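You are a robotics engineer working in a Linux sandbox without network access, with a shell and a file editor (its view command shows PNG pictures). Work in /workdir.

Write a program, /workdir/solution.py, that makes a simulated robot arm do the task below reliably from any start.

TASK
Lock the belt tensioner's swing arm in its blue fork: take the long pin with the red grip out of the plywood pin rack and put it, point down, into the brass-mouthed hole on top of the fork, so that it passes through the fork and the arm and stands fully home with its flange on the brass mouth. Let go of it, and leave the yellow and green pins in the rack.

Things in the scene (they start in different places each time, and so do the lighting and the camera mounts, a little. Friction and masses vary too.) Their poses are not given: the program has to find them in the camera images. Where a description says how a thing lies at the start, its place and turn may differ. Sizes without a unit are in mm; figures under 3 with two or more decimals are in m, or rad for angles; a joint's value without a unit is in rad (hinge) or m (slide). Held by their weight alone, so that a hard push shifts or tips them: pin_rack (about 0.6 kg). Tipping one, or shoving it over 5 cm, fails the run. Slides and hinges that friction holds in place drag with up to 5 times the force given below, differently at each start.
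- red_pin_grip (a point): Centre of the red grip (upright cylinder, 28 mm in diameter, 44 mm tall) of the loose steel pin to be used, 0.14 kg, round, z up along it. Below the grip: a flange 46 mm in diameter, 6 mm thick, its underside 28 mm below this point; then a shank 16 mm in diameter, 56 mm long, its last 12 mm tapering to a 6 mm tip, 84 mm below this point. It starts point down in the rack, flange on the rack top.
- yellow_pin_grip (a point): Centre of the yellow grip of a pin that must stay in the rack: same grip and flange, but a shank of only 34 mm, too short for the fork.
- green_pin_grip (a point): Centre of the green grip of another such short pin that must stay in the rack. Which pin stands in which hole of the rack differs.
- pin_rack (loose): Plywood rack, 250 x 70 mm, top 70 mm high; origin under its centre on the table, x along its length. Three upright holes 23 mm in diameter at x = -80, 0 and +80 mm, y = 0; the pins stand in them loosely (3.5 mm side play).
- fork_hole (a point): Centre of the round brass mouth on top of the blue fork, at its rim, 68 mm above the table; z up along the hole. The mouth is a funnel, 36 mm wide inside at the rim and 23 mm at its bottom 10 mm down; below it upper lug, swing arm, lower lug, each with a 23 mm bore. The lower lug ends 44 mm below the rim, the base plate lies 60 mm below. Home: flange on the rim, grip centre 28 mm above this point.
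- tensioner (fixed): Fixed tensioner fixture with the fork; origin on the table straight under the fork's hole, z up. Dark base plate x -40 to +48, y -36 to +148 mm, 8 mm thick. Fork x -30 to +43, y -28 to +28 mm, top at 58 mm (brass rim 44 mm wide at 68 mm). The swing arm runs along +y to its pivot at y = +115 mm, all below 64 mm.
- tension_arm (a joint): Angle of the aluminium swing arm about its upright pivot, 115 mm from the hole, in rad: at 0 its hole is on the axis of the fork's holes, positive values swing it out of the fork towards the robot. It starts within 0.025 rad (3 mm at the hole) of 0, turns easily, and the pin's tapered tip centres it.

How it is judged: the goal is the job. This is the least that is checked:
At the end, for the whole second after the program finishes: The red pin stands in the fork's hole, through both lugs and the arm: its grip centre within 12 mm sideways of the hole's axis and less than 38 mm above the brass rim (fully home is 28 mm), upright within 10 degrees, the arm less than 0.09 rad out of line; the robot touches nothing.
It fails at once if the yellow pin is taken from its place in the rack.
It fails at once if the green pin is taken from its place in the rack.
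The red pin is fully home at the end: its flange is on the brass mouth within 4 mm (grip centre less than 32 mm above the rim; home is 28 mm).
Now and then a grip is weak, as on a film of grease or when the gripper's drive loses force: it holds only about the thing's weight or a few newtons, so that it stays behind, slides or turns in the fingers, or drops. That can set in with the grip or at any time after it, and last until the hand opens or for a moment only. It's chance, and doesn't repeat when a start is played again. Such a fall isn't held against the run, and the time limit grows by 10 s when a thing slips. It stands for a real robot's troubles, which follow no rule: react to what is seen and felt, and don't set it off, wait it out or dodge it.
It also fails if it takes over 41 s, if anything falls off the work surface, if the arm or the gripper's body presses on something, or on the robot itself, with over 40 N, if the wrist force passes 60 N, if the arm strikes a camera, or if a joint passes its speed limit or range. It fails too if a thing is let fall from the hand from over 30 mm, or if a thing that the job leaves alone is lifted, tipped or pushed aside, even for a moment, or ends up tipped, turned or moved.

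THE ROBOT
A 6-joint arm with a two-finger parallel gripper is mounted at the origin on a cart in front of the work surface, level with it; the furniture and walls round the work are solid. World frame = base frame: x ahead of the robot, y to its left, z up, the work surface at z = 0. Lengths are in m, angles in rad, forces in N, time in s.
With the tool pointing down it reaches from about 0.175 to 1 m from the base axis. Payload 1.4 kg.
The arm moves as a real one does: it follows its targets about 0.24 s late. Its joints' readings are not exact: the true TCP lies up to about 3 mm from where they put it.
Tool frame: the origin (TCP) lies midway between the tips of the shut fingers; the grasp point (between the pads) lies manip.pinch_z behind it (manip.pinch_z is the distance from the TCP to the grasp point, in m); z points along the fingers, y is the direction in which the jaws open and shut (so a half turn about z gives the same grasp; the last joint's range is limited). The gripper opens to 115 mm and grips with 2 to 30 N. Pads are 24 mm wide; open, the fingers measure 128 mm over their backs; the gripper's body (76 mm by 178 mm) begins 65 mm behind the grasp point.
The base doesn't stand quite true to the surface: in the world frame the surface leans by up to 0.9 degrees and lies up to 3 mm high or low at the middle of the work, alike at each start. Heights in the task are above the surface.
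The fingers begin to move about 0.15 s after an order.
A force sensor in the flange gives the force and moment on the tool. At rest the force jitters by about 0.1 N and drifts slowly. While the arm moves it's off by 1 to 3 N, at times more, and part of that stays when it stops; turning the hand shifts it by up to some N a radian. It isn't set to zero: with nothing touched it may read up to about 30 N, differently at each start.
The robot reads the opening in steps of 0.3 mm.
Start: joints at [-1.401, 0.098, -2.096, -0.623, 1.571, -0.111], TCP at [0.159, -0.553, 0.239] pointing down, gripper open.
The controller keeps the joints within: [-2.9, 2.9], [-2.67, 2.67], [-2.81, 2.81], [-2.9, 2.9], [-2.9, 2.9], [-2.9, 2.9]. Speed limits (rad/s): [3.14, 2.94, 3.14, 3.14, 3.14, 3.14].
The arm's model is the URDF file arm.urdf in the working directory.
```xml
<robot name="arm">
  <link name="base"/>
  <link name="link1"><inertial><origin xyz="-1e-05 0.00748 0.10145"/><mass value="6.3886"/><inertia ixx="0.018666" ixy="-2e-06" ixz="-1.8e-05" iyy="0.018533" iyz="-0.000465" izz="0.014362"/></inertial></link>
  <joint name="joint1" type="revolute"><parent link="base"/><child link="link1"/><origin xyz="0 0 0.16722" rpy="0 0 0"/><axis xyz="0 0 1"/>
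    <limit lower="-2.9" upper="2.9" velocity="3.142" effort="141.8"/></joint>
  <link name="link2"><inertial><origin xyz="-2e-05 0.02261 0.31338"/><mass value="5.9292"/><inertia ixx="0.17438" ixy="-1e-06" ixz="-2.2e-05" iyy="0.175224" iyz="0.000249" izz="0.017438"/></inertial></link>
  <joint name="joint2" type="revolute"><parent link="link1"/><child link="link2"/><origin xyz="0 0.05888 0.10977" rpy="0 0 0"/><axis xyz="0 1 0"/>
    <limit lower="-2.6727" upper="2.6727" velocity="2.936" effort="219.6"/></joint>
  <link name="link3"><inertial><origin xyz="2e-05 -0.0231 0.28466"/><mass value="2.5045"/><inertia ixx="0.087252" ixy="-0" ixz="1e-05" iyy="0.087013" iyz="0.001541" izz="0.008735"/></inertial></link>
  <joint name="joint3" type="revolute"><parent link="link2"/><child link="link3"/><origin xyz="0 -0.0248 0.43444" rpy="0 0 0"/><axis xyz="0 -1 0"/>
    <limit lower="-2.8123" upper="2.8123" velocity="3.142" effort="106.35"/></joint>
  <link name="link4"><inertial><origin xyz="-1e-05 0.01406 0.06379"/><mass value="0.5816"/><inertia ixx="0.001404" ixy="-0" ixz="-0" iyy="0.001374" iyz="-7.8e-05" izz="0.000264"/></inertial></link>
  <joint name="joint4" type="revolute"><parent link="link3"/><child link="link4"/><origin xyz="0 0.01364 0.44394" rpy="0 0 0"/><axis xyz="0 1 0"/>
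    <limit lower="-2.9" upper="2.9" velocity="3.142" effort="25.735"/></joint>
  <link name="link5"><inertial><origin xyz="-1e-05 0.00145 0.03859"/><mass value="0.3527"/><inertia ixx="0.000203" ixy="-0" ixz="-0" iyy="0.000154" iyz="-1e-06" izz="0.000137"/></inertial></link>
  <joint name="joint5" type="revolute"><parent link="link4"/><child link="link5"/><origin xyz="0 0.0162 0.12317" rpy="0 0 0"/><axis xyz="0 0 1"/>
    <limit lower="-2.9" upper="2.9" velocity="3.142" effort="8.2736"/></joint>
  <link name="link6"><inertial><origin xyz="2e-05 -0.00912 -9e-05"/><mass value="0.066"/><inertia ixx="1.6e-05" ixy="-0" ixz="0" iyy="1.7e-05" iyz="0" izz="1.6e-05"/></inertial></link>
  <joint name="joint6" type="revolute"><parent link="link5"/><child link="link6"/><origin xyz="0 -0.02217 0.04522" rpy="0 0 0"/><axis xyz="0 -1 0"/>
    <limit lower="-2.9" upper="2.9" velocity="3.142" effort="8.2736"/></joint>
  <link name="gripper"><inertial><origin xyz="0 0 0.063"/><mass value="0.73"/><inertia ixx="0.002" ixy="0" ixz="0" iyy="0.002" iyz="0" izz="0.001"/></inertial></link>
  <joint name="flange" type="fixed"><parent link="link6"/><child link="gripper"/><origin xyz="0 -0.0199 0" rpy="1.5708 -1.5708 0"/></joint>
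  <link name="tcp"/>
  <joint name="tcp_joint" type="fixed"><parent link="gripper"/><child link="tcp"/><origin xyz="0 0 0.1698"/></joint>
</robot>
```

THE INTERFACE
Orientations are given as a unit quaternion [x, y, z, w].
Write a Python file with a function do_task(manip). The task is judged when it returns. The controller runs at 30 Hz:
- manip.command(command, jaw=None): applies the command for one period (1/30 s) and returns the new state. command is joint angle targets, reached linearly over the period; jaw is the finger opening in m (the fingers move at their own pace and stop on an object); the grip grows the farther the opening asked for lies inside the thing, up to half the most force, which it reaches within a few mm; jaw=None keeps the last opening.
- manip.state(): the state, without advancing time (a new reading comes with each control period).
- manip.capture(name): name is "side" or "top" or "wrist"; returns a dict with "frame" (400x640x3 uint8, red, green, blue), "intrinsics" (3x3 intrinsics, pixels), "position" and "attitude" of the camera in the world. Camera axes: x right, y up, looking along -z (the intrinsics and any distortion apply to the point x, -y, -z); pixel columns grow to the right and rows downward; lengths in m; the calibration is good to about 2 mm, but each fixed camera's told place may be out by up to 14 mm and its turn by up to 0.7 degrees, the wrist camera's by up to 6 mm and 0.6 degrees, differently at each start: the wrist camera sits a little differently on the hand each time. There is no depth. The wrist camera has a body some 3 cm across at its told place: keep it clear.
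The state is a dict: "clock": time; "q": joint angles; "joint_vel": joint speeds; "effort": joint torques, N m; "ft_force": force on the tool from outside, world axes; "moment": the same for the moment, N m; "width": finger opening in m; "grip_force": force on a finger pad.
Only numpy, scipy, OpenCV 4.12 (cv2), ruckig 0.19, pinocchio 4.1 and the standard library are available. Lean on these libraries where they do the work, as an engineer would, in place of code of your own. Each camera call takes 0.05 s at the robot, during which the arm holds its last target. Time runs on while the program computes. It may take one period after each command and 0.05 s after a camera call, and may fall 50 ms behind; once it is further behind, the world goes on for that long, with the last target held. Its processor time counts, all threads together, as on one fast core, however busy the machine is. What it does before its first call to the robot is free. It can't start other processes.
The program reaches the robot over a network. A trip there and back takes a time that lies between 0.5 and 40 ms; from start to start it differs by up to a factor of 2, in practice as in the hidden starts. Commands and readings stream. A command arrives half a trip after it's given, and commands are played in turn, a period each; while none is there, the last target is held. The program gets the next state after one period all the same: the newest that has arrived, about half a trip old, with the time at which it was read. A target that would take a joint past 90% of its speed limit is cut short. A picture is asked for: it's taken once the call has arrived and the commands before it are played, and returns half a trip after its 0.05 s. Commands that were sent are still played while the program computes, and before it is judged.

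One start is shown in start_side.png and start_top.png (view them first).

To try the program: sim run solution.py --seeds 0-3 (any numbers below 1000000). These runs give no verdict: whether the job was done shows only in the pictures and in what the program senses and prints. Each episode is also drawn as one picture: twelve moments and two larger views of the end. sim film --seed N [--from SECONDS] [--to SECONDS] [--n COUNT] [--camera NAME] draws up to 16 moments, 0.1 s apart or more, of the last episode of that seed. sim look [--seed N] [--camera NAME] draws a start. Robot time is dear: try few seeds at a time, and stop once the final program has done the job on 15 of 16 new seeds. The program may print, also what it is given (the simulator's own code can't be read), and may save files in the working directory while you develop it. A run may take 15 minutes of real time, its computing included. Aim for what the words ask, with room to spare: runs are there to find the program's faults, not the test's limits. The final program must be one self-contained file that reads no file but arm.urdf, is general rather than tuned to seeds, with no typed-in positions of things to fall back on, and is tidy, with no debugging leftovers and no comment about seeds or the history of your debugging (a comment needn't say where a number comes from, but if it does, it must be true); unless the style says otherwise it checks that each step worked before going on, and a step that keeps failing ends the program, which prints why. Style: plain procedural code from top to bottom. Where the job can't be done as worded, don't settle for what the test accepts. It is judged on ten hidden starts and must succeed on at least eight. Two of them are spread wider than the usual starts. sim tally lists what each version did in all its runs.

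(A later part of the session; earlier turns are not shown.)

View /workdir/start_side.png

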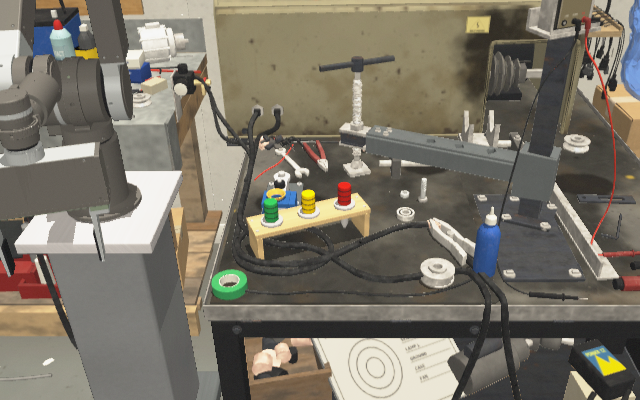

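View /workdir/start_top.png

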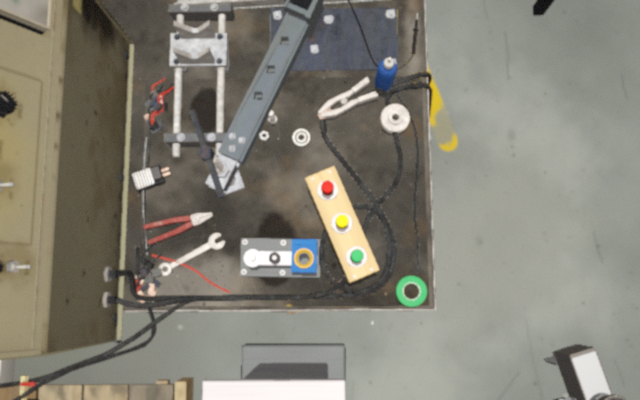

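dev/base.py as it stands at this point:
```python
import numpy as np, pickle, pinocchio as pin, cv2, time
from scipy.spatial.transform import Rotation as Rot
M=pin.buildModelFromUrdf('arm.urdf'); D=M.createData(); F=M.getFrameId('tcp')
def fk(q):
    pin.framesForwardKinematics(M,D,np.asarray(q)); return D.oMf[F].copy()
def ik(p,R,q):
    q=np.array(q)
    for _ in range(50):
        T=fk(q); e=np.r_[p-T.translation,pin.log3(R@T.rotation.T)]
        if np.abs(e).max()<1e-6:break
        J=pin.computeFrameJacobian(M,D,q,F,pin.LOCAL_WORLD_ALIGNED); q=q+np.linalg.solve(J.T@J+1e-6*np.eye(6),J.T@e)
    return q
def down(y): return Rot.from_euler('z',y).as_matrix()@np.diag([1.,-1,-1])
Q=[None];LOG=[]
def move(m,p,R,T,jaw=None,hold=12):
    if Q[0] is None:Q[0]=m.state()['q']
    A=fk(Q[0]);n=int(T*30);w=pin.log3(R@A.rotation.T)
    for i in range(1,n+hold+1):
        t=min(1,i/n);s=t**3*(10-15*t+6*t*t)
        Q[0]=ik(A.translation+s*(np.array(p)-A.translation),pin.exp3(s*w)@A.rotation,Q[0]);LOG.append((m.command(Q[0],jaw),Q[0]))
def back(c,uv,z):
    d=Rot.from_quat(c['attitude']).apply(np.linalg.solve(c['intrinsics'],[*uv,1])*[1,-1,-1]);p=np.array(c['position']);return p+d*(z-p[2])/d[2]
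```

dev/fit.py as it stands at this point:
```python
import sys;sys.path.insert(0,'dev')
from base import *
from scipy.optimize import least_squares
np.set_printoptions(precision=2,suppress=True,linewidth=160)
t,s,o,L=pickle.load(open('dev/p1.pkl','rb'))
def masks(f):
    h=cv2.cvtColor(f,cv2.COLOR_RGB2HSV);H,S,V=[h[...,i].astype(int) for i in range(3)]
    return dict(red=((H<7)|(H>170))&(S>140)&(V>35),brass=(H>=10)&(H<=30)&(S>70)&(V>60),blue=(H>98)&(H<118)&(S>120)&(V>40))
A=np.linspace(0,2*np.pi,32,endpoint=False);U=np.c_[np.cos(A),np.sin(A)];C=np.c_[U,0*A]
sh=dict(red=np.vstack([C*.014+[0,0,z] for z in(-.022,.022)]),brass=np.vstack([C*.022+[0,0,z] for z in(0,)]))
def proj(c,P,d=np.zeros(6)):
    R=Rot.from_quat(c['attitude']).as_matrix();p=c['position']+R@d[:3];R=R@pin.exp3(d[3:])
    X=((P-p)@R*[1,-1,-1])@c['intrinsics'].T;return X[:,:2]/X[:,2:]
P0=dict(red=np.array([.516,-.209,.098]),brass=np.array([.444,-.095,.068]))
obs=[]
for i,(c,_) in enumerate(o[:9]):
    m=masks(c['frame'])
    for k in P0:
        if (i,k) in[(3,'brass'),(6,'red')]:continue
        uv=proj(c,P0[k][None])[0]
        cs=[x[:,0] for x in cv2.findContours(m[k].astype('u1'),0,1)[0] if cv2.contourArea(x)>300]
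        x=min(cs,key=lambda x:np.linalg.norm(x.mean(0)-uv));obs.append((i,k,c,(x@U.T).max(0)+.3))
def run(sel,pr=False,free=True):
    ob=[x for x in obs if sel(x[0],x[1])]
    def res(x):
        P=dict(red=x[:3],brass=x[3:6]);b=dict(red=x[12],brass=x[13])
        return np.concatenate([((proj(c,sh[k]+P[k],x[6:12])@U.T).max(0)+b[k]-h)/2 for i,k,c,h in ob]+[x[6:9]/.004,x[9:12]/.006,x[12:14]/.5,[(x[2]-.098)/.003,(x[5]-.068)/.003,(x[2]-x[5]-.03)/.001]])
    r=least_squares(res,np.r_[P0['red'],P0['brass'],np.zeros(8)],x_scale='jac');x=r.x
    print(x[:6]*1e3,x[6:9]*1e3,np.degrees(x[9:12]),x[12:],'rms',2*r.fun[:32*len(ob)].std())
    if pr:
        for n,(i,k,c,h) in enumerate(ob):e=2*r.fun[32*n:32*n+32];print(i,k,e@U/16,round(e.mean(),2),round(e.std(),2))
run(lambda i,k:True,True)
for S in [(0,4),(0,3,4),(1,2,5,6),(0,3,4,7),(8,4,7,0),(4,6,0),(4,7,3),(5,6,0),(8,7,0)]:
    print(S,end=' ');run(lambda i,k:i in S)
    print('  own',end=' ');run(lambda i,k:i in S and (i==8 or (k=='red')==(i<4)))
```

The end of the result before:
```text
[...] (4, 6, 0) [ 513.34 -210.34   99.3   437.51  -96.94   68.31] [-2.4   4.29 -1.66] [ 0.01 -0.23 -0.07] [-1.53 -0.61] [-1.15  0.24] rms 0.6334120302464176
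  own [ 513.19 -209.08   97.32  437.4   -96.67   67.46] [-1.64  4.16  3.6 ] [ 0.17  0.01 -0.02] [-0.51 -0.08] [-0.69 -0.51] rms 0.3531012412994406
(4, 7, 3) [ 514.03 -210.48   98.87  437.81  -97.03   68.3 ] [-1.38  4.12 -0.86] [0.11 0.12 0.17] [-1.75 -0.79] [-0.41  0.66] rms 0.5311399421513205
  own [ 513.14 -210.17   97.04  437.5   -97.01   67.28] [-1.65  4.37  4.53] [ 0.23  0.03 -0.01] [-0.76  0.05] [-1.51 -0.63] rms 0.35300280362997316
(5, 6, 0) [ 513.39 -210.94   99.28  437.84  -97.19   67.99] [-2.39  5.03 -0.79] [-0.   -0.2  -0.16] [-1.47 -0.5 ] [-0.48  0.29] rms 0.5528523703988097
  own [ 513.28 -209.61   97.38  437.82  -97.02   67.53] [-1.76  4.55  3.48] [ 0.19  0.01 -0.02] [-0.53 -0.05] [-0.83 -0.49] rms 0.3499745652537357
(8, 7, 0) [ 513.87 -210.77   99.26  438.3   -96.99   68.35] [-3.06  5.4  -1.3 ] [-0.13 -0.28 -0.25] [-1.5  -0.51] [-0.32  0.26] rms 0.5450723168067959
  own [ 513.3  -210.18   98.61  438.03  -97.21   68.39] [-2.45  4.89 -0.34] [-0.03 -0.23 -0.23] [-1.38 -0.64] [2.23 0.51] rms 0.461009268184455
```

```bash
cd /workdir; python - <<'E'
s=open('dev/fit.py').read()
s=s.replace("obs.append((i,k,c,(x@U.T).max(0)+.3))","obs.append((i,k,c,(sub(c['frame'],x,k)@U.T).max(0)))")
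s=s.replace("obs=[]","""def sub(f,x,k):
    x0,y0,w,h=cv2.boundingRect(x);x0=max(0,x0-6);y0=max(0,y0-6)
    p=f[y0:y0+h+12,x0:x0+w+12].astype('f4')
    t=p[...,0]-p[...,1] if k=='red' else p[...,0]-p[...,2]
    t=cv2.GaussianBlur(t,(0,0),.6)
    K=np.ones((5,5));mid=(cv2.dilate(t,K)+cv2.erode(t,K))/2
    m=np.zeros(t.shape,'u1');cv2.fillConvexPoly(m,cv2.convexHull(x-[x0,y0]).astype('i4'),1)
    e=np.where(cv2.dilate(m,K)>0,t-mid,-20);e[cv2.erode(m,np.ones((3,3)))>0]=np.abs(e)[cv2.erode(m,np.ones((3,3)))>0]+1
    e[(2*(cv2.dilate(t,K)-mid)<35)&(m==0)]=-20
    b=cv2.resize(e.astype('f4'),None,fx=4,fy=4)>0
    y=max(cv2.findContours(b.astype('u1'),0,1)[0],key=cv2.contourArea)[:,0]
    return (y+.5)/4-.5+[x0,y0]
obs=[]""")
s=s.replace("print(i,k,e@U/16,round(e.mean(),2),round(e.std(),2))","print(i,k,e@U/16,round(e.mean(),2),round(e.std(),2), np.round(e[::2],1) if k=='red' else '')")
open('dev/fit3.py','w').write(s)
E
python dev/fit3.py; python -c "
import pickle,cv2,numpy as np
t,s,o,L=pickle.load(open('dev/p1.pkl','rb'))
cv2.imwrite('m.png',cv2.resize(np.hstack([o[5][0]['frame'][120:240,50:190,::-1],o[7][0]['frame'][70:190,440:580,::-1]]),None,fx=6,fy=6,interpolation=cv2.INTER_CUBIC))"
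```

View /workdir/m.png

```text
[ 513.59 -210.45   99.    437.9   -96.9    68.6 ] [-3.45  4.81 -1.45] [-0.09 -0.41 -0.2 ] [-1.61 -0.35] rms 0.4468622448153185
0 red [-0.19 -0.26] -0.19 0.3 [-0.4 -0.3 -0.3 -0.7 -0.8 -0.5  0.2  0.  -0.3  0.2  0.3  0.1  0.1 -0.3  0.  -0.1]
0 brass [0.02 0.13] -0.19 0.33 
1 red [-0.27  0.3 ] -0.08 0.42 [-1.2 -0.5  0.1  0.3  0.4  0.4  0.8 -0.1 -0.4 -0.   0.2 -0.3 -0.4 -0.4 -0.1 -0.1]
1 brass [0.17 0.4 ] -0.08 0.42 
2 red [0.13 0.01] 0.03 0.31 [-0.3  0.2  0.5  0.4  0.2 -0.  -0.1 -0.6 -0.5  0.3  0.3 -0.1  0.2  0.1  0.1 -0.1]
2 brass [ 0.06 -0.02] -0.29 0.28 
3 red [0.5  0.19] 0.08 0.49 [ 0.2  0.7  0.9  0.5  0.3  0.3  0.2 -0.5 -1.2 -0.4 -0.  -0.1  0.1 -0.   0.6  0.1]
4 red [-0.29  0.03] 0.43 0.5 [ 0.5  0.8  0.9  0.3  0.7 -0.1  0.7  0.8  1.2  0.9  0.8  0.9  0.8  0.  -0.4 -0.4]
4 brass [ 0.01 -0.04] 0.27 0.27 
5 red [ 0.34 -0.07] 0.39 0.6 [ 1.6  1.2 -0.3 -0.1  0.6  0.4  0.5  0.3  0.4  0.2  0.8 -0.1 -0.7  0.7  1.1  1.2]
5 brass [ 0.11 -0.24] 0.21 0.25 
6 brass [ 0.08 -0.26] 0.12 0.26 
7 red [-0.67  0.1 ] 0.2 0.67 [-0.3 -0.2 -0.  -0.1  0.6 -0.3  0.3  1.2  1.5  1.3  1.2  0.  -0.7 -0.9  0.1 -0.1]
7 brass [-0.03 -0.25] 0.17 0.27 
8 red [0.29 0.06] -0.06 0.42 [ 0.8  0.6  0.6  0.2  0.4 -0.7 -0.3 -0.3 -0.1 -0.2 -0.1  0.2  0.3 -0.5 -0.4 -0.3]
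8 brass [ 0.19 -0.01] -0.03 0.23 
(0, 4) [ 511.14 -206.31   98.91  435.45  -92.64   68.4 ] [-0.07  0.67 -2.27] [-0.06 -0.17 -0.08] [-1.29 -0.28] rms 0.4775032375458834
  own [ 511.4  -203.78   97.3   435.79  -90.78   67.41] [-0.   -0.7   2.19] [ 0.02 -0.03 -0.01] [-0.45  0.08] rms 0.28836051199407936
(0, 3, 4) [ 513.39 -210.26   98.94  437.74  -96.55   68.32] [-2.16  4.16 -1.04] [-0.   -0.14 -0.1 ] [-1.38 -0.28] rms 0.4421398678629089
  own [ 513.41 -210.01   97.37  437.85  -96.95   67.45] [-1.83  4.38  3.59] [ 0.2   0.02 -0.02] [-0.66  0.03] rms 0.2834105219215739
(1, 2, 5, 6) [ 513.42 -210.55   98.91  437.8   -96.79   68.47] [-2.77  4.51 -1.14] [-0.01 -0.31 -0.3 ] [-1.42 -0.28] rms 0.4396422178052638
  own [ 513.32 -210.28   97.29  437.77  -96.9    67.57] [-1.72  4.29  3.5 ] [ 0.23  0.   -0.02] [-0.68  0.1 ] rms 0.2480259144741669
(0, 3, 4, 7) [ 513.7  -210.33   98.99  437.84  -96.91   68.48] [-2.33  4.54 -1.29] [-0.04 -0.11 -0.01] [-1.52 -0.36] rms 0.46575916833496267
  own [ 513.38 -210.07   97.35  437.71  -96.97   67.51] [-1.77  4.37  3.52] [ 0.21  0.01 -0.02] [-0.66  0.06] rms 0.2735340959257271
(8, 4, 7, 0) [ 513.82 -210.81   98.9   438.03  -96.95   68.47] [-3.49  4.92 -1.03] [-0.06 -0.38 -0.21] [-1.46 -0.32] rms 0.44600446999322185
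  own [ 513.42 -210.51   98.94  437.86  -97.05   68.71] [-2.81  4.83 -1.55] [-0.07 -0.3  -0.24] [-1.2  -0.43] rms 0.3414995991658812
(4, 6, 0) [ 513.1  -210.57   98.91  437.4   -96.95   68.36] [-1.91  4.5  -0.96] [-0.01 -0.15 -0.09] [-1.29 -0.31] rms 0.446287978026061
  own [ 513.04 -209.79   97.51  437.43  -96.81   67.67] [-1.45  4.18  2.87] [ 0.18  0.01 -0.01] [-0.52  0.02] rms 0.2717102085134845
(4, 7, 3) [ 513.9  -210.51   98.75  437.81  -96.98   68.58] [-1.34  3.88 -1.23] [0.16 0.11 0.11] [-1.51 -0.46] rms 0.4213682100896141
  own [ 513.38 -210.24   97.33  437.64  -97.02   67.53] [-1.53  4.34  3.51] [ 0.21  0.04 -0.01] [-0.63  0.06] rms 0.28021360830718894
(5, 6, 0) [ 513.39 -211.1    99.09  437.76  -97.07   68.13] [-2.14  5.08 -0.66] [-0.01 -0.15 -0.22] [-1.28 -0.25] rms 0.44412760301333276
  own [ 513.24 -210.08   97.53  437.76  -96.92   67.7 ] [-1.64  4.38  2.83] [ 0.19  0.01 -0.02] [-0.53  0.03] rms 0.2322734047422649
(8, 7, 0) [ 513.65 -210.8    99.01  438.09  -97.07   68.55] [-2.78  5.   -1.33] [-0.07 -0.26 -0.26] [-1.38 -0.28] rms 0.41665449513295694
  own [ 513.18 -210.63   98.98  438.01  -97.3    68.77] [-2.12  4.72 -1.77] [-0.02 -0.19 -0.24] [-1.22 -0.37] rms 0.3349870040965604
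```

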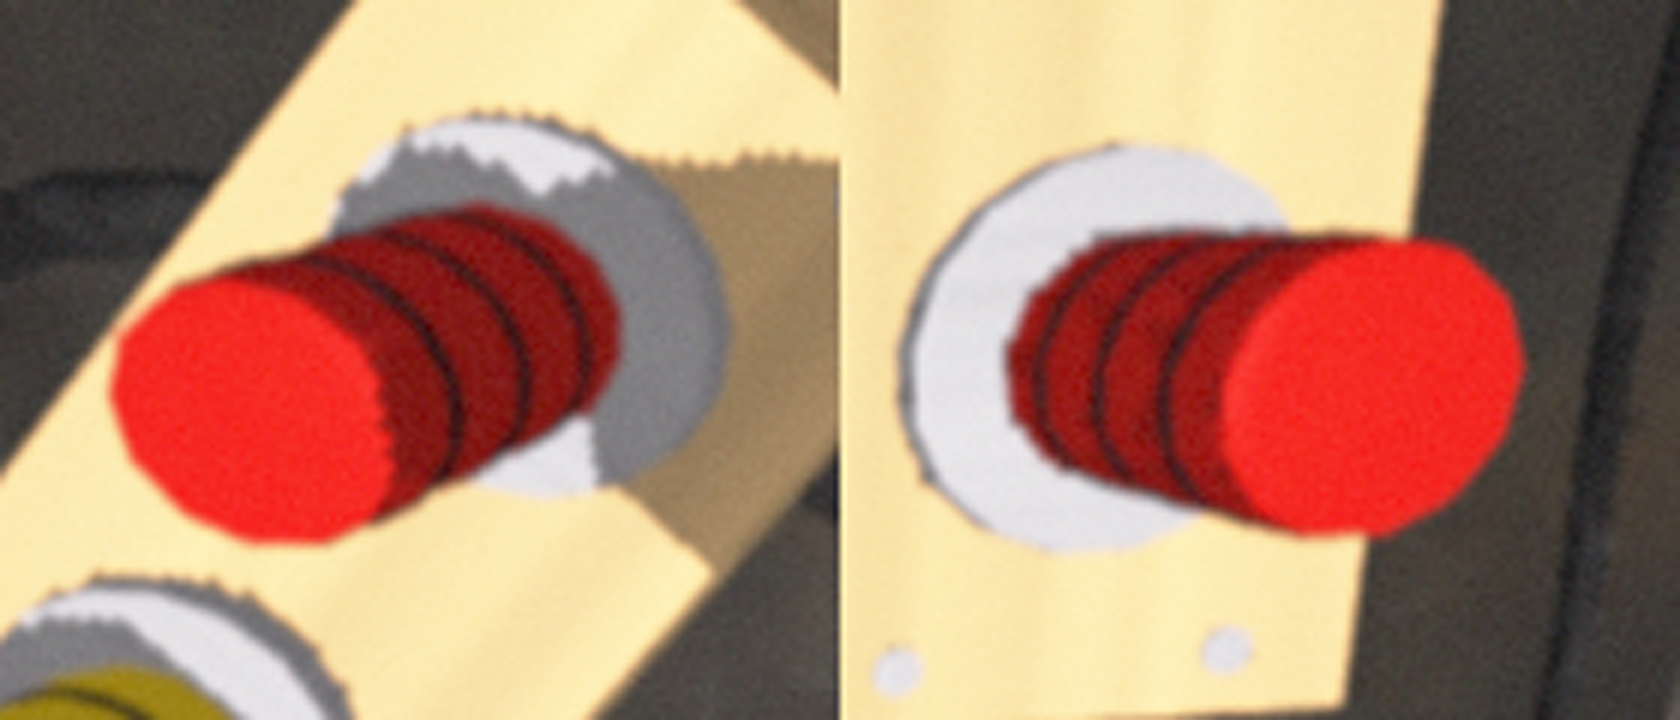

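```bash
cd /workdir; for f in fit fit3; do python - $f <<'E'
import sys
s=open(f'dev/{sys.argv[1]}.py').read()
s=s.replace("        P=dict","        sh['red']=np.vstack([C*x[14]+[0,0,z] for z in(-x[15],x[15])]);sh['brass']=C*x[16];P=dict").replace("np.zeros(8)]","np.zeros(8),.014,.022,.022]").replace("x[12:],","x[12:14],x[14:]*1e3,").replace("(x[2]-x[5]-.03)/.001","(x[2]-x[5]-.03)/.001").replace("x[12:14]/.5","x[12:14]/2")
s=s[:s.index('for S in')].replace('True,True','True')
exec(s)
E
done
```

```text
[ 513.65 -210.25   99.61  438.    -97.03   68.43] [-3.64  4.96 -2.23] [-0.13 -0.44 -0.15] [-1.3   1.11] [13.8  20.68 20.35] rms 0.4785682481159983
[ 513.54 -210.34   99.32  437.95  -96.95   68.59] [-3.49  4.96 -1.95] [-0.13 -0.42 -0.2 ] [-0.83  0.91] [13.64 20.82 20.79] rms 0.33996133421827085
```

```bash
cd /workdir; cat > solution.py <<'E'
"""Lock the belt tensioner: move the red pin from its rack into the fork."""
import cv2
import numpy as np
import pinocchio as pin
import ruckig
from scipy.interpolate import BPoly
from scipy.optimize import least_squares
from scipy.spatial.transform import Rotation

MODEL = pin.buildModelFromUrdf("arm.urdf")
DATA = MODEL.createData()
TCP = MODEL.getFrameId("tcp")
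PERIOD = 1 / 30
UP = np.array([0.0, 0.0, 1.0])

# Sizes in m. Lengths along the pin count from the centre of its grip.
GRIP_WIDTH = 0.028
GRIP_HALF = 0.022
TO_FLANGE = 0.028
TO_TIP = 0.084
RACK_TOP = 0.070
RACK_PITCH = 0.080
RIM_HEIGHT = 0.068

WORK_YAW = -np.pi / 2
GRASP_DEPTH = 0.013
JAW_WIDE, JAW_READY, JAW_HOLD = 0.115, 0.060, 0.016
TIP_CLEARANCE = 0.020

ANGLES = np.linspace(0, 2 * np.pi, 32, endpoint=False)
BEARINGS = np.c_[np.cos(ANGLES), np.sin(ANGLES)]
CIRCLE = np.c_[BEARINGS, np.zeros(len(ANGLES))]
SHAPES = {"red": np.vstack([0.0137 * CIRCLE + z * UP for z in (-0.0195, GRIP_HALF)]),
          "brass": 0.022 * CIRCLE}
MASK_INSET = {"red": 1.4, "brass": 0.9}


class StepFailed(Exception):
    pass


def tcp_pose(q):
    pin.framesForwardKinematics(MODEL, DATA, np.asarray(q))
    return DATA.oMf[TCP].copy()


def solve_joints(position, rotation, q):
    for _ in range(30):
        pose = tcp_pose(q)
        error = np.r_[position - pose.translation, pin.log3(rotation @ pose.rotation.T)]
        if np.abs(error).max() < 1e-5:
            if np.all(np.abs(q) < MODEL.upperPositionLimit - 0.03):
                return q
            break
        jacobian = pin.computeFrameJacobian(MODEL, DATA, q, TCP, pin.LOCAL_WORLD_ALIGNED)
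        q = q + np.linalg.lstsq(jacobian, error, rcond=1e-4)[0]
    raise StepFailed(f"the hand cannot reach {np.round(position, 3)}")


def pointing_down(yaw):
    return Rotation.from_euler("z", yaw).as_matrix() @ np.diag([1.0, -1.0, -1.0])


def hold(robot, seconds, jaw=None):
    for _ in range(round(seconds / PERIOD)):
        state = robot["manip"].command(robot["q"], jaw)
    return state


def move(robot, position, rotation=None, via=(), speed=0.45, jaw=None, force_limit=20.0):
    manip = robot["manip"]
    start = tcp_pose(robot["q"])
    turn = np.zeros(3) if rotation is None else pin.log3(rotation @ start.rotation.T)
    curve = BPoly(np.array([start.translation, *via, position])[:, None], [0, 1])
    shares = np.linspace(0, 1, 31)
    points = curve(shares)
    path = [robot["q"]]
    for share, point in zip(shares[1:], points[1:]):
        path.append(solve_joints(point, pin.exp3(share * turn) @ start.rotation, path[-1]))
    path = np.array(path)
    length = max(np.linalg.norm(np.gradient(points, shares, axis=0), axis=1).max(), 1e-4)
    sweep = max(np.abs(np.gradient(path, shares, axis=0)).max(), 1e-4)

    plan, timing = ruckig.InputParameter(1), ruckig.Trajectory(1)
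    plan.current_position, plan.target_position = [0.0], [1.0]
    plan.max_velocity = [min(speed / length, 1.9 / sweep)]
    plan.max_acceleration = [min(1.5 / length, 6.0 / sweep)]
    plan.max_jerk = [8 * plan.max_acceleration[0]]
    ruckig.Ruckig(1).calculate(plan, timing)

    resting = np.array(manip.state()["ft_force"])
    for t in np.arange(PERIOD, timing.duration + 0.3, PERIOD):
        share = timing.at_time(min(t, timing.duration))[0][0]
        robot["q"] = np.array([np.interp(share, shares, joint) for joint in path.T])
        state = manip.command(robot["q"], jaw)
        force = state["ft_force"] - resting
        if np.linalg.norm(force) > force_limit + 8 * np.linalg.norm(turn):
            robot["q"] = np.array(state["q"])
            hold(robot, 0.2)
            return force
    return None
E
cat > dev/exp1.py <<'E'
import pickle
def colour_mask(f,k):
    h=cv2.cvtColor(f,cv2.COLOR_RGB2HSV);H,S,V=[h[...,i].astype(int) for i in range(3)]
    return (((H<7)|(H>170))&(S>140)&(V>35)).astype('u1')
def do_task(m):
    class P:
        def __init__(s):s.log=[];s.pics=[]
        def command(s,q,j=None):x=m.command(q,j);s.log.append((x,q,j));return x
        def state(s):return m.state()
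    p=P();r=dict(manip=p,q=np.array(m.state()['q']))
    def pic(n='wrist'):p.pics.append((m.capture(n),m.state()))
    G=np.array([.5137,-.2104,.0985]);H=np.array([.438,-.097,.0684]);R=pointing_down(WORK_YAW)
    move(r,G+.09*UP,R,jaw=.06);move(r,G-.013*UP,speed=.2);hold(r,.2);pic()
    hold(r,.8,.016);pic();move(r,G+.063*UP,speed=.25);pic()
    move(r,H+.091*UP);pic();hold(r,.2)
    print(move(r,H+.021*UP,speed=.08,force_limit=8),m.state()['clock']);pic()
    print(move(r,H+.010*UP,speed=.012,force_limit=4),m.state()['clock'],tcp_pose(r['q']).translation);pic()
    hold(r,.6,.06);pic();move(r,H+.09*UP);pic()
    move(r,H+.015*UP,speed=.2);hold(r,.7,.016);move(r,H+.091*UP,speed=.25)
    move(r,np.array([.55,-.09,.16]));move(r,np.array([.55,-.09,.075]),speed=.2);
    a=Rotation.from_euler('y',.3).as_matrix();move(r,np.array([.55,-.09,.073]),a@R)
    hold(r,.4,.115);move(r,np.array([.55,-.09,.25]),R);
    for i in range(3):pic();hold(r,.7)
    move(r,np.array([.55,-.09,.14]),R);pic();pic('side')
    pickle.dump((p.pics,p.log),open('dev/e1.pkl','wb'))
E
cat solution.py dev/exp1.py > probe.py; sim run probe.py --seeds 0;python -c "
import pickle,cv2,numpy as np,sys
sys.path.insert(0,'dev');from base import fk
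o,L=pickle.load(open('dev/e1.pkl','rb'))
im=[c['frame'][:,:,::-1] for c,_ in o];im=im[:3]+im[4:]
cv2.imwrite('m.png',np.vstack([np.hstack(im[i:i+3]) for i in range(0,12,3)]))
np.set_printoptions(precision=1,suppress=True,linewidth=160,threshold=99999)
print(np.array([(x['clock'],fk(q).translation[2]*1e3,*fk(x['q']).translation*1e3,*x['ft_force'],x['width']*1e3,x['grip_force']) for x,q,j in L])[75:330:2])"
```

View /workdir/m.png

```text
seed 0: ran (21.87 s)
  peaks (forces smoothed over 0.04 s; joint_speed as a share of its limit): {'wrist_N': 12.88, 'joint_speed': 0.36}
  printed:
    None 7.5583
    [-1.4574821  -0.18807823  7.16739624] 8.5917 [ 0.43827576 -0.09706193  0.08372174]
seed 0 drawn, picture: /workdir/pics/film_3_0.png
1 run
[[   2.5   85.6  514.1 -211.1  116.5    5.2    7.8  -14.4   60.     0. ]
 [   2.6   85.5  513.6 -210.8  104.6    5.5    8.2  -14.9   60.     0. ]
 [   2.7   85.5  512.9 -210.4   95.3    6.2    8.3  -15.2   60.     0. ]
 [   2.7   85.5  512.5 -210.2   89.7    6.2    8.6  -16.3   60.     0. ]
 [   2.8   85.5  512.9 -210.4   87.6    6.2    8.6  -15.2   60.     0. ]
 [   2.9   85.5  513.6 -210.6   87.5    5.9    8.   -14.4   60.     0. ]
 [   2.9   85.5  514.2 -210.8   87.8    6.7    8.1  -14.7   60.     0. ]
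 [   3.    85.5  514.4 -210.9   87.9    6.2    8.2  -14.6   60.     0. ]
 [   3.1   85.5  514.4 -210.8   87.5    6.6    8.3  -14.6   60.     0. ]
 [   3.2   85.5  514.  -210.6   86.5    6.5    7.8  -14.8   60.     0. ]
 [   3.3   85.5  513.9 -210.5   86.1    6.6    8.3  -14.5   60.     0. ]
 [   3.3   85.5  513.8 -210.5   85.9    6.5    8.   -14.5   58.3    0. ]
 [   3.4   85.5  513.8 -210.4   85.8    6.4    8.1  -14.3   50.2    0. ]
 [   3.5   85.5  513.8 -210.4   85.7    6.1    8.3  -14.3   40.2    0. ]
 [   3.5   85.5  513.8 -210.4   85.6    6.4    8.2  -14.7   29.8    0. ]
 [   3.6   85.5  513.8 -210.5   85.6    6.3    8.4  -14.3   27.6   15. ]
 [   3.7   85.5  513.8 -210.5   85.6    6.3    8.2  -14.1   27.6   15. ]
 [   3.7   85.5  513.8 -210.5   85.6    5.9    8.3  -14.    27.6   15. ]
 [   3.8   85.5  513.8 -210.5   85.6    6.2    8.4  -13.8   27.6   15. ]
 [   3.9   85.5  513.8 -210.5   85.6    6.     8.4  -13.5   27.6   15. ]
 [   3.9   85.5  513.8 -210.5   85.6    5.9    8.5  -13.6   27.6   15. ]
 [   4.1   86.1  513.8 -210.5   85.6    5.8    8.6  -13.1   27.6   15. ]
 [   4.1   90.2  513.8 -210.5   85.6    5.7    8.5  -13.1   27.6   15. ]
 [   4.2  100.6  513.8 -210.5   85.6    5.7    8.2  -13.4   27.6   15. ]
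 [   4.3  115.7  513.1 -210.1   85.8    6.7    7.5  -16.5   27.6   15. ]
 [   4.3  132.3  511.9 -209.4   88.2    5.4    8.3  -17.7   27.6   15. ]
 [   4.4  147.3  511.2 -209.    95.4    5.2    8.9  -17.7   27.6   15. ]
 [   4.5  157.2  511.4 -209.1  106.9    7.     8.8  -17.5   27.6   15. ]
 [   4.5  161.   512.3 -209.6  121.2    6.6    9.2  -16.8   27.6   15. ]
 [   4.6  161.5  513.4 -210.3  135.5    6.6    8.2  -16.7   27.6   15. ]
 [   4.7  161.5  514.3 -210.7  147.2    6.6    7.5  -15.8   27.6   15. ]
 [   4.7  161.5  514.6 -210.9  154.6    6.4    8.2  -15.4   27.6   15. ]
 [   4.8  161.5  514.2 -210.7  157.9    5.9    7.9  -16.2   27.6   15. ]
 [   4.9  161.5  513.6 -210.3  158.6    6.1    7.9  -16.6   27.6   15. ]
 [   5.   161.5  512.9 -209.9  158.5    6.3    8.   -16.6   27.6   15. ]
 [   5.1  161.4  513.  -210.   158.9    6.1    8.   -16.9   27.6   15. ]
 [   5.1  161.3  513.1 -210.   159.6    5.2    7.9  -17.    27.6   15. ]
 [   5.2  161.   513.  -209.1  160.6    6.     6.6  -16.1   27.6   15. ]
 [   5.3  160.7  511.  -205.7  161.     7.     6.4  -15.8   27.6   15. ]
 [   5.3  160.3  506.2 -198.3  160.9    6.6    7.3  -17.5   27.6   15. ]
 [   5.4  159.9  498.3 -186.5  160.4    6.3    8.1  -17.2   27.6   15. ]
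 [   5.5  159.7  488.2 -171.3  160.1    5.5    7.3  -15.9   27.6   15. ]
 [   5.5  159.5  476.9 -154.3  160.     6.     7.5  -14.9   27.6   15. ]
 [   5.6  159.4  465.6 -137.5  160.     4.5    9.3  -15.4   27.6   15. ]
 [   5.7  159.4  455.7 -123.1  160.     6.3    9.1  -15.8   27.6   15. ]
 [   5.7  159.4  448.3 -112.3  160.1    6.7    8.   -15.1   27.6   15. ]
 [   5.8  159.4  443.8 -105.5  160.3    6.     8.   -15.8   27.6   15. ]
 [   5.9  159.4  441.7 -101.9  160.4    6.2    8.5  -16.2   27.6   15. ]
 [   5.9  159.4  440.8 -100.1  160.3    6.7    8.   -15.7   27.6   15. ]
 [   6.1  159.4  439.4  -98.5  159.2    6.4    8.3  -16.3   27.6   15. ]
 [   6.1  159.4  438.8  -98.1  158.9    6.2    8.5  -16.5   27.6   15. ]
 [   6.2  159.4  438.4  -97.8  158.9    6.3    8.2  -16.7   27.6   15. ]
 [   6.3  159.3  438.3  -97.5  159.     6.2    8.1  -16.5   27.6   15. ]
 [   6.3  157.4  438.2  -97.4  159.2    6.3    8.   -16.3   27.6   15. ]
 [   6.4  152.6  438.2  -97.3  159.3    6.5    8.1  -16.3   27.6   15. ]
 [   6.5  147.3  438.5  -97.3  159.4    6.3    8.2  -16.3   27.6   15. ]
 [   6.5  141.9  438.9  -97.4  158.4    5.9    7.7  -16.    27.6   15. ]
 [   6.6  136.6  439.   -97.4  155.3    5.9    8.2  -16.1   27.6   15. ]
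 [   6.7  131.3  438.6  -97.3  150.5    7.2    8.6  -15.8   27.6   15. ]
 [   6.7  125.9  438.2  -97.1  144.8    6.7    8.2  -15.7   27.6   15. ]
 [   6.8  120.6  437.9  -97.   139.2    5.7    7.9  -16.3   27.6   15. ]
 [   6.9  115.3  437.8  -97.   133.8    6.2    8.2  -15.6   27.6   15. ]
 [   6.9  109.9  437.9  -97.   128.7    5.4    8.7  -15.3   27.6   15. ]
 [   7.   104.6  438.   -97.   123.6    6.3    8.2  -15.8   27.6   15. ]
 [   7.1   99.3  438.1  -97.   118.4    5.8    8.2  -15.6   27.6   15. ]
 [   7.1   94.   438.1  -97.1  113.2    5.6    8.6  -15.    27.6   15. ]
 [   7.2   90.1  438.2  -97.1  108.     6.3    8.7  -15.4   27.6   15. ]
 [   7.3   89.4  438.1  -97.1  102.7    6.1    8.7  -16.6   27.6   15. ]
 [   7.3   89.4  437.9  -97.    97.6    6.7    8.2  -16.3   27.6   15. ]
 [   7.4   89.4  437.5  -96.8   93.5    5.9    8.4  -15.5   27.6   15. ]
 [   7.5   89.4  437.4  -96.8   91.2    6.1    8.3  -16.5   27.6   15. ]
 [   7.5   89.4  437.6  -96.9   90.4    6.6    8.4  -16.3   27.6   15. ]
 [   7.7   89.3  438.3  -97.1   90.6    6.6    8.6  -16.2   27.6   15. ]
 [   7.7   88.6  438.5  -97.2   90.6    6.4    8.5  -16.2   27.6   15. ]
 [   7.8   87.8  438.4  -97.2   90.3    6.7    8.7  -16.4   27.6   15. ]
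 [   7.9   87.   438.4  -97.1   89.9    6.7    8.4  -15.9   27.6   15. ]
 [   7.9   86.2  438.3  -97.1   89.3    6.6    8.8  -15.8   27.6   15. ]
 [   8.    85.4  438.2  -97.    88.5    6.     8.   -16.2   27.6   15. ]
 [   8.1   84.6  438.1  -97.    87.6    6.6    8.6  -16.3   27.6   15. ]
 [   8.1   83.8  438.   -97.    86.7    6.2    8.6  -15.9   27.6   15. ]
 [   8.2   83.   438.   -96.9   85.8    6.4    8.6  -15.7   27.6   15. ]
 [   8.3   82.2  438.   -96.9   85.     6.6    8.1  -15.8   27.6   15. ]
 [   8.3   81.4  438.   -97.    84.2    6.     7.4  -15.5   27.6   15. ]
 [   8.4   80.6  438.3  -97.1   83.7    5.     8.3   -9.5   27.6   15. ]
 [   8.5   83.7  439.   -97.4   83.7    3.7    9.2   -2.9   27.6   15. ]
 [   8.5   83.7  439.5  -97.6   83.7    3.3    9.4   -1.    27.6   15.1]
 [   8.6   83.7  439.5  -97.6   83.7    4.4    9.    -3.9   27.6   15. ]
 [   8.7   83.7  439.3  -97.5   83.8    7.5    7.9  -10.    27.6   15. ]
 [   8.8   83.7  439.1  -97.4   83.8    7.4    7.9  -10.1   27.6   15. ]
 [   8.9   83.7  438.6  -97.2   83.5    5.6    8.4  -15.1   29.6    0. ]
 [   8.9   83.7  438.   -97.    83.     5.6    8.3  -14.7   37.6    0. ]
 [   9.    83.7  437.9  -97.    83.1    6.1    8.1  -14.4   47.4    0. ]
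 [   9.1   83.7  438.   -97.    83.2    6.     7.9  -14.6   56.3    0. ]
 [   9.1   83.7  438.1  -97.    83.4    6.     8.1  -14.4   59.1    0. ]
 [   9.2   83.7  438.1  -97.    83.5    6.1    8.   -14.5   59.7    0. ]
 [   9.3   83.7  438.1  -97.    83.6    6.3    8.1  -14.2   60.     0. ]
 [   9.4   84.3  438.2  -97.1   83.6    6.2    8.   -14.4   60.     0. ]
 [   9.5   88.5  438.2  -97.1   83.6    6.1    7.9  -14.4   60.     0. ]
 [   9.5   98.8  438.1  -97.    83.8    6.5    7.9  -14.8   60.     0. ]
 [   9.6  114.1  437.5  -96.8   84.6    6.6    7.6  -14.2   60.     0. ]
 [   9.7  130.9  436.4  -96.4   87.6    5.9    7.3  -14.8   60.     0. ]
 [   9.7  145.5  435.7  -96.1   94.7    6.2    8.1  -15.8   60.     0. ]
 [   9.8  154.8  436.1  -96.3  106.1    6.2    8.5  -14.9   60.     0. ]
 [   9.9  158.1  437.1  -96.7  120.2    5.5    8.   -15.3   60.     0. ]
 [   9.9  158.4  438.5  -97.2  134.5    5.     8.8  -15.1   60.     0. ]
 [  10.   158.4  439.5  -97.5  145.9    6.     9.1  -14.8   60.     0. ]
 [  10.1  158.4  439.7  -97.6  153.     6.4    8.8  -14.5   60.     0. ]
 [  10.1  158.4  439.2  -97.4  156.1    7.     8.7  -14.8   60.     0. ]
 [  10.2  158.4  438.3  -97.1  156.6    6.2    8.4  -14.8   60.     0. ]
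 [  10.3  157.8  437.3  -96.7  156.     6.6    8.1  -14.9   60.     0. ]
 [  10.4  153.7  437.3  -96.7  156.2    6.2    8.3  -14.6   60.     0. ]
 [  10.5  143.8  437.5  -96.8  156.5    6.7    8.5  -14.4   60.     0. ]
 [  10.5  130.9  438.2  -97.1  156.6    6.3    8.1  -14.2   60.     0. ]
 [  10.6  117.6  439.8  -97.6  154.8    6.8    7.9  -13.3   60.     0. ]
 [  10.7  104.3  440.4  -97.9  148.3    7.2    7.5  -12.5   60.     0. ]
 [  10.7   92.4  440.3  -97.8  138.2    6.5    7.5  -14.1   60.     0. ]
 [  10.8   85.4  439.8  -97.7  126.     5.1    6.8  -14.    60.     0. ]
 [  10.9   83.5  439.3  -97.5  113.4    5.     7.3  -14.7   60.     0. ]
 [  10.9   83.4  438.4  -97.1  101.7    6.4    7.2  -15.8   60.     0. ]
 [  11.    83.4  437.5  -96.8   92.7    6.5    8.1  -15.9   60.     0. ]
 [  11.1   83.4  437.   -96.6   87.3    6.3    8.3  -15.5   60.     0. ]
 [  11.1   83.4  437.3  -96.7   85.2    5.7    7.6  -15.    60.     0. ]
 [  11.2   83.4  438.   -97.    85.1    5.6    8.4  -15.1   60.     0. ]
 [  11.3   83.4  438.6  -97.2   85.4    5.5    8.1  -14.6   60.     0. ]
 [  11.3   83.4  438.9  -97.3   85.6    5.4    8.1  -14.9   60.     0. ]
 [  11.4   83.4  438.8  -97.3   85.3    5.5    8.   -14.6   54.5    0. ]
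 [  11.5   83.4  438.6  -97.2   84.9    5.5    8.1  -15.3   45.3    0. ]
 [  11.5   83.4  438.4  -97.1   84.4    5.6    8.1  -14.5   35.     0. ]]
```

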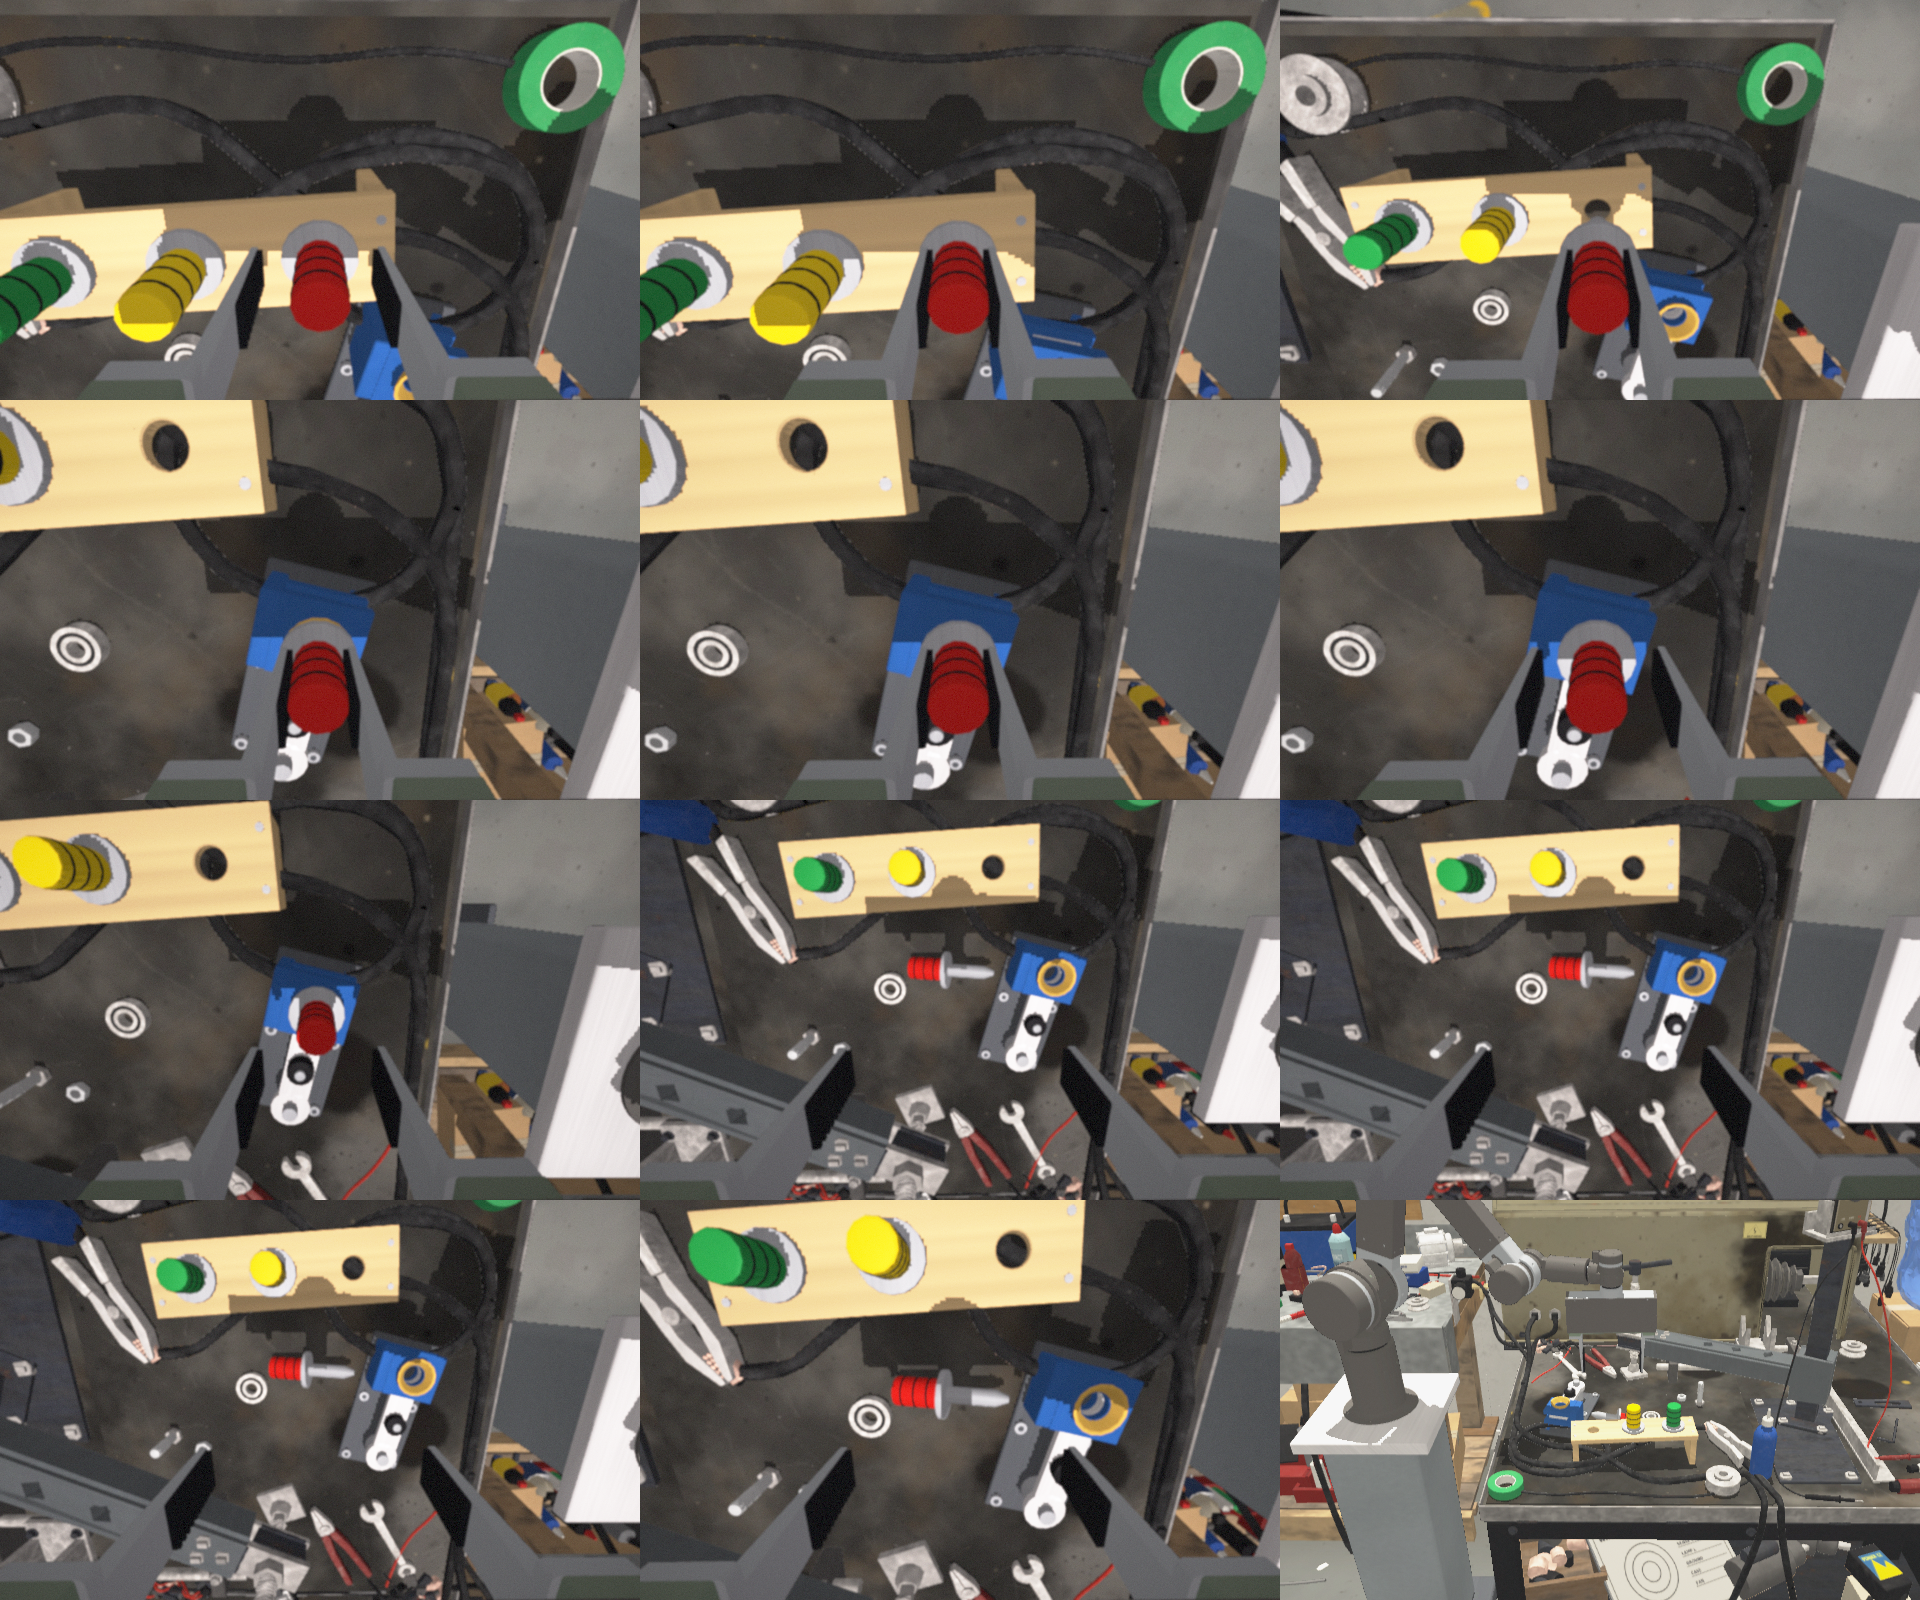

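```bash
cd /workdir; cat > dev/fit4.py <<'E'
import sys,pickle;sys.path.insert(0,'.')
from solution import *
np.set_printoptions(precision=2,suppress=True,linewidth=160)
o,L=pickle.load(open('dev/e1.pkl','rb'))
mount=np.r_[np.array([-3.5,4.9,-1.9])*1e-3,np.radians([-.1,-.42,-.17])]
def view(c):
    R=Rotation.from_quat(c['attitude']).as_matrix();return dict(hsv=cv2.cvtColor(c['frame'],cv2.COLOR_RGB2HSV),K=c['intrinsics'],p=c['position']+R@mount[:3],R=R@pin.exp3(mount[3:]))
def proj(v,P):
    X=((P-v['p'])@v['R']*[1,-1,-1])@v['K'].T;return X[:,:2]/X[:,2:]
def outl(v,P):
    H,S,V=cv2.split(v['hsv']);m=(((H<7)|(H>170))&(S>140)&(V>35)).astype('u1');m=cv2.morphologyEx(m,cv2.MORPH_CLOSE,np.ones((5,5)))
    cs=[x[:,0] for x in cv2.findContours(m,0,1)[0] if cv2.contourArea(x)>100];uv=proj(v,P[None])[0]
    x=min(cs,key=lambda x:np.linalg.norm(x.mean(0)-uv));return (x@BEARINGS.T).max(0)
def fit(vs,P,w0,free=True,inset=1.4):
    hs=[outl(v,P) for v in vs]
    def r(x):
        R=pin.exp3(np.r_[x[3:],0]*free);return np.concatenate([(proj(v,SHAPES['red']@R.T+x[:3])@BEARINGS.T).max(0)-inset-h for v,h in zip(vs,hs)])
    s=least_squares(r,np.r_[P,w0]);return s.x[:3],pin.exp3(np.r_[s.x[3:],0])[:,2],s.fun.std()
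for i in range(8):
    v=view(o[i][0]);T=tcp_pose(o[i][1]['q']);P=T.translation+[0,0,.013] if i<7 else np.array([.438,-.097,.096])
    for f in (1,0):
        c,a,e=fit([v],P,[0,0],f);print(i,(c-T.translation)*1e3,c*1e3,np.degrees(a[:2]),round(e,2))
for S in ([8],[9],[10],[11],[10,11]):
  for w in (1.5,-1.5):
    c,a,e=fit([view(o[i][0]) for i in S],np.array([.56,-.11,.02]),[0,w]);print(S,c*1e3,a,e)
print(view(o[10][0])['hsv'][167,300:360:3].T)
print(view(o[10][0])['hsv'][280:360:4,350].T)
E
python dev/fit4.py
```

```text
0 [-0.96 -2.42 15.36] [ 513.22 -213.08  102.36] [-0.15 -3.51] 0.25
0 [-1.02 -0.26 12.34] [ 513.16 -210.92   99.34] [0. 0.] 0.43
1 [-0.02 -5.78 21.06] [ 513.76 -216.26  106.69] [ 0.04 -7.6 ] 0.39
1 [-0.08 -0.95 14.34] [ 513.7  -211.43   99.97] [0. 0.] 0.81
2 [ 0.39 -5.85 21.07] [ 513.48 -215.9   179.56] [ 0.16 -7.48] 0.46
2 [ 0.36 -1.1  14.48] [ 513.45 -211.15  172.97] [0. 0.] 0.83
3 [ 0.57 -6.37 21.71] [ 440.31 -105.19  181.2 ] [ 0.01 -7.6 ] 0.43
3 [ 0.51 -1.54 15.01] [ 440.26 -100.36  174.51] [0. 0.] 0.8
4 [-0.3  -5.59 20.98] [ 437.92 -102.69  111.46] [ 0.01 -7.5 ] 0.49
4 [-0.37 -0.83 14.38] [437.84 -97.93 104.86] [0. 0.] 0.84
5 [-0.08 -5.9  21.31] [ 439.34 -103.44  105.07] [-0.05 -7.51] 0.4
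5 [-0.08 -1.15 14.68] [439.33 -98.69  98.43] [0. 0.] 0.8
6 [ 0.69 -3.77 18.16] [ 438.85 -100.83  101.76] [ 0.06 -4.2 ] 0.36
6 [ 0.7 -1.2 14.6] [438.85 -98.26  98.21] [0. 0.] 0.52
7 [  1.41  -0.39 -59.98] [439.01 -97.21  96.22] [-0.24 -0.68] 0.19
7 [  1.39   0.16 -61.26] [438.99 -96.65  94.94] [0. 0.] 0.21
[8] [588.84 -96.75  17.75] [ 1.   -0.07 -0.02] 0.6988425090204474
[8] [591.32 -96.93  17.8 ] [-1.    0.07  0.02] 0.6992598353277437
[9] [588.83 -96.57  16.97] [ 1.   -0.07 -0.03] 0.7733772592104703
[9] [591.29 -96.81  17.18] [-1.    0.08  0.02] 0.7756126287484693
[10] [588.87 -96.73  17.08] [ 1.   -0.06 -0.03] 0.7944170658294263
[10] [591.35 -96.9   17.1 ] [-1.    0.07  0.02] 0.7969892227069819
[11] [589.   -95.31  12.64] [ 1.   -0.09 -0.01] 0.9417521446755814
[11] [591.49 -95.52  12.59] [-1.    0.09  0.01] 0.9417399254793041
[10, 11] [588.96 -95.78  13.79] [ 1.   -0.08 -0.02] 0.9002913118310779
[10, 11] [591.45 -96.    13.81] [-1.    0.08  0.02] 0.8998174381095237
[[179 150 135 158 150 144 140 135 150 150 158 150 165 160 150 150  13  14  18   8]
 [107   4  13   6   3   9   6  11   4   6   6   5   6   5   9   2  16  41  49  46]
 [227 213 119 169 166 139 135 138 130 161 168 161 158 153 145 132 114  94  89  84]]
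[[ 23  21  21  24  30   8  24  23   4  23  21  25 176  12  20  20 179   1   1   3]
 [ 39  30  31  23  19  37  25  20  40  38  36  33  38  24  29  34 143 135 139 123]
 [ 52  59  57  55  55  55  52  52  51  53  50  47  54  54  53  45  75 140 147 114]]
```

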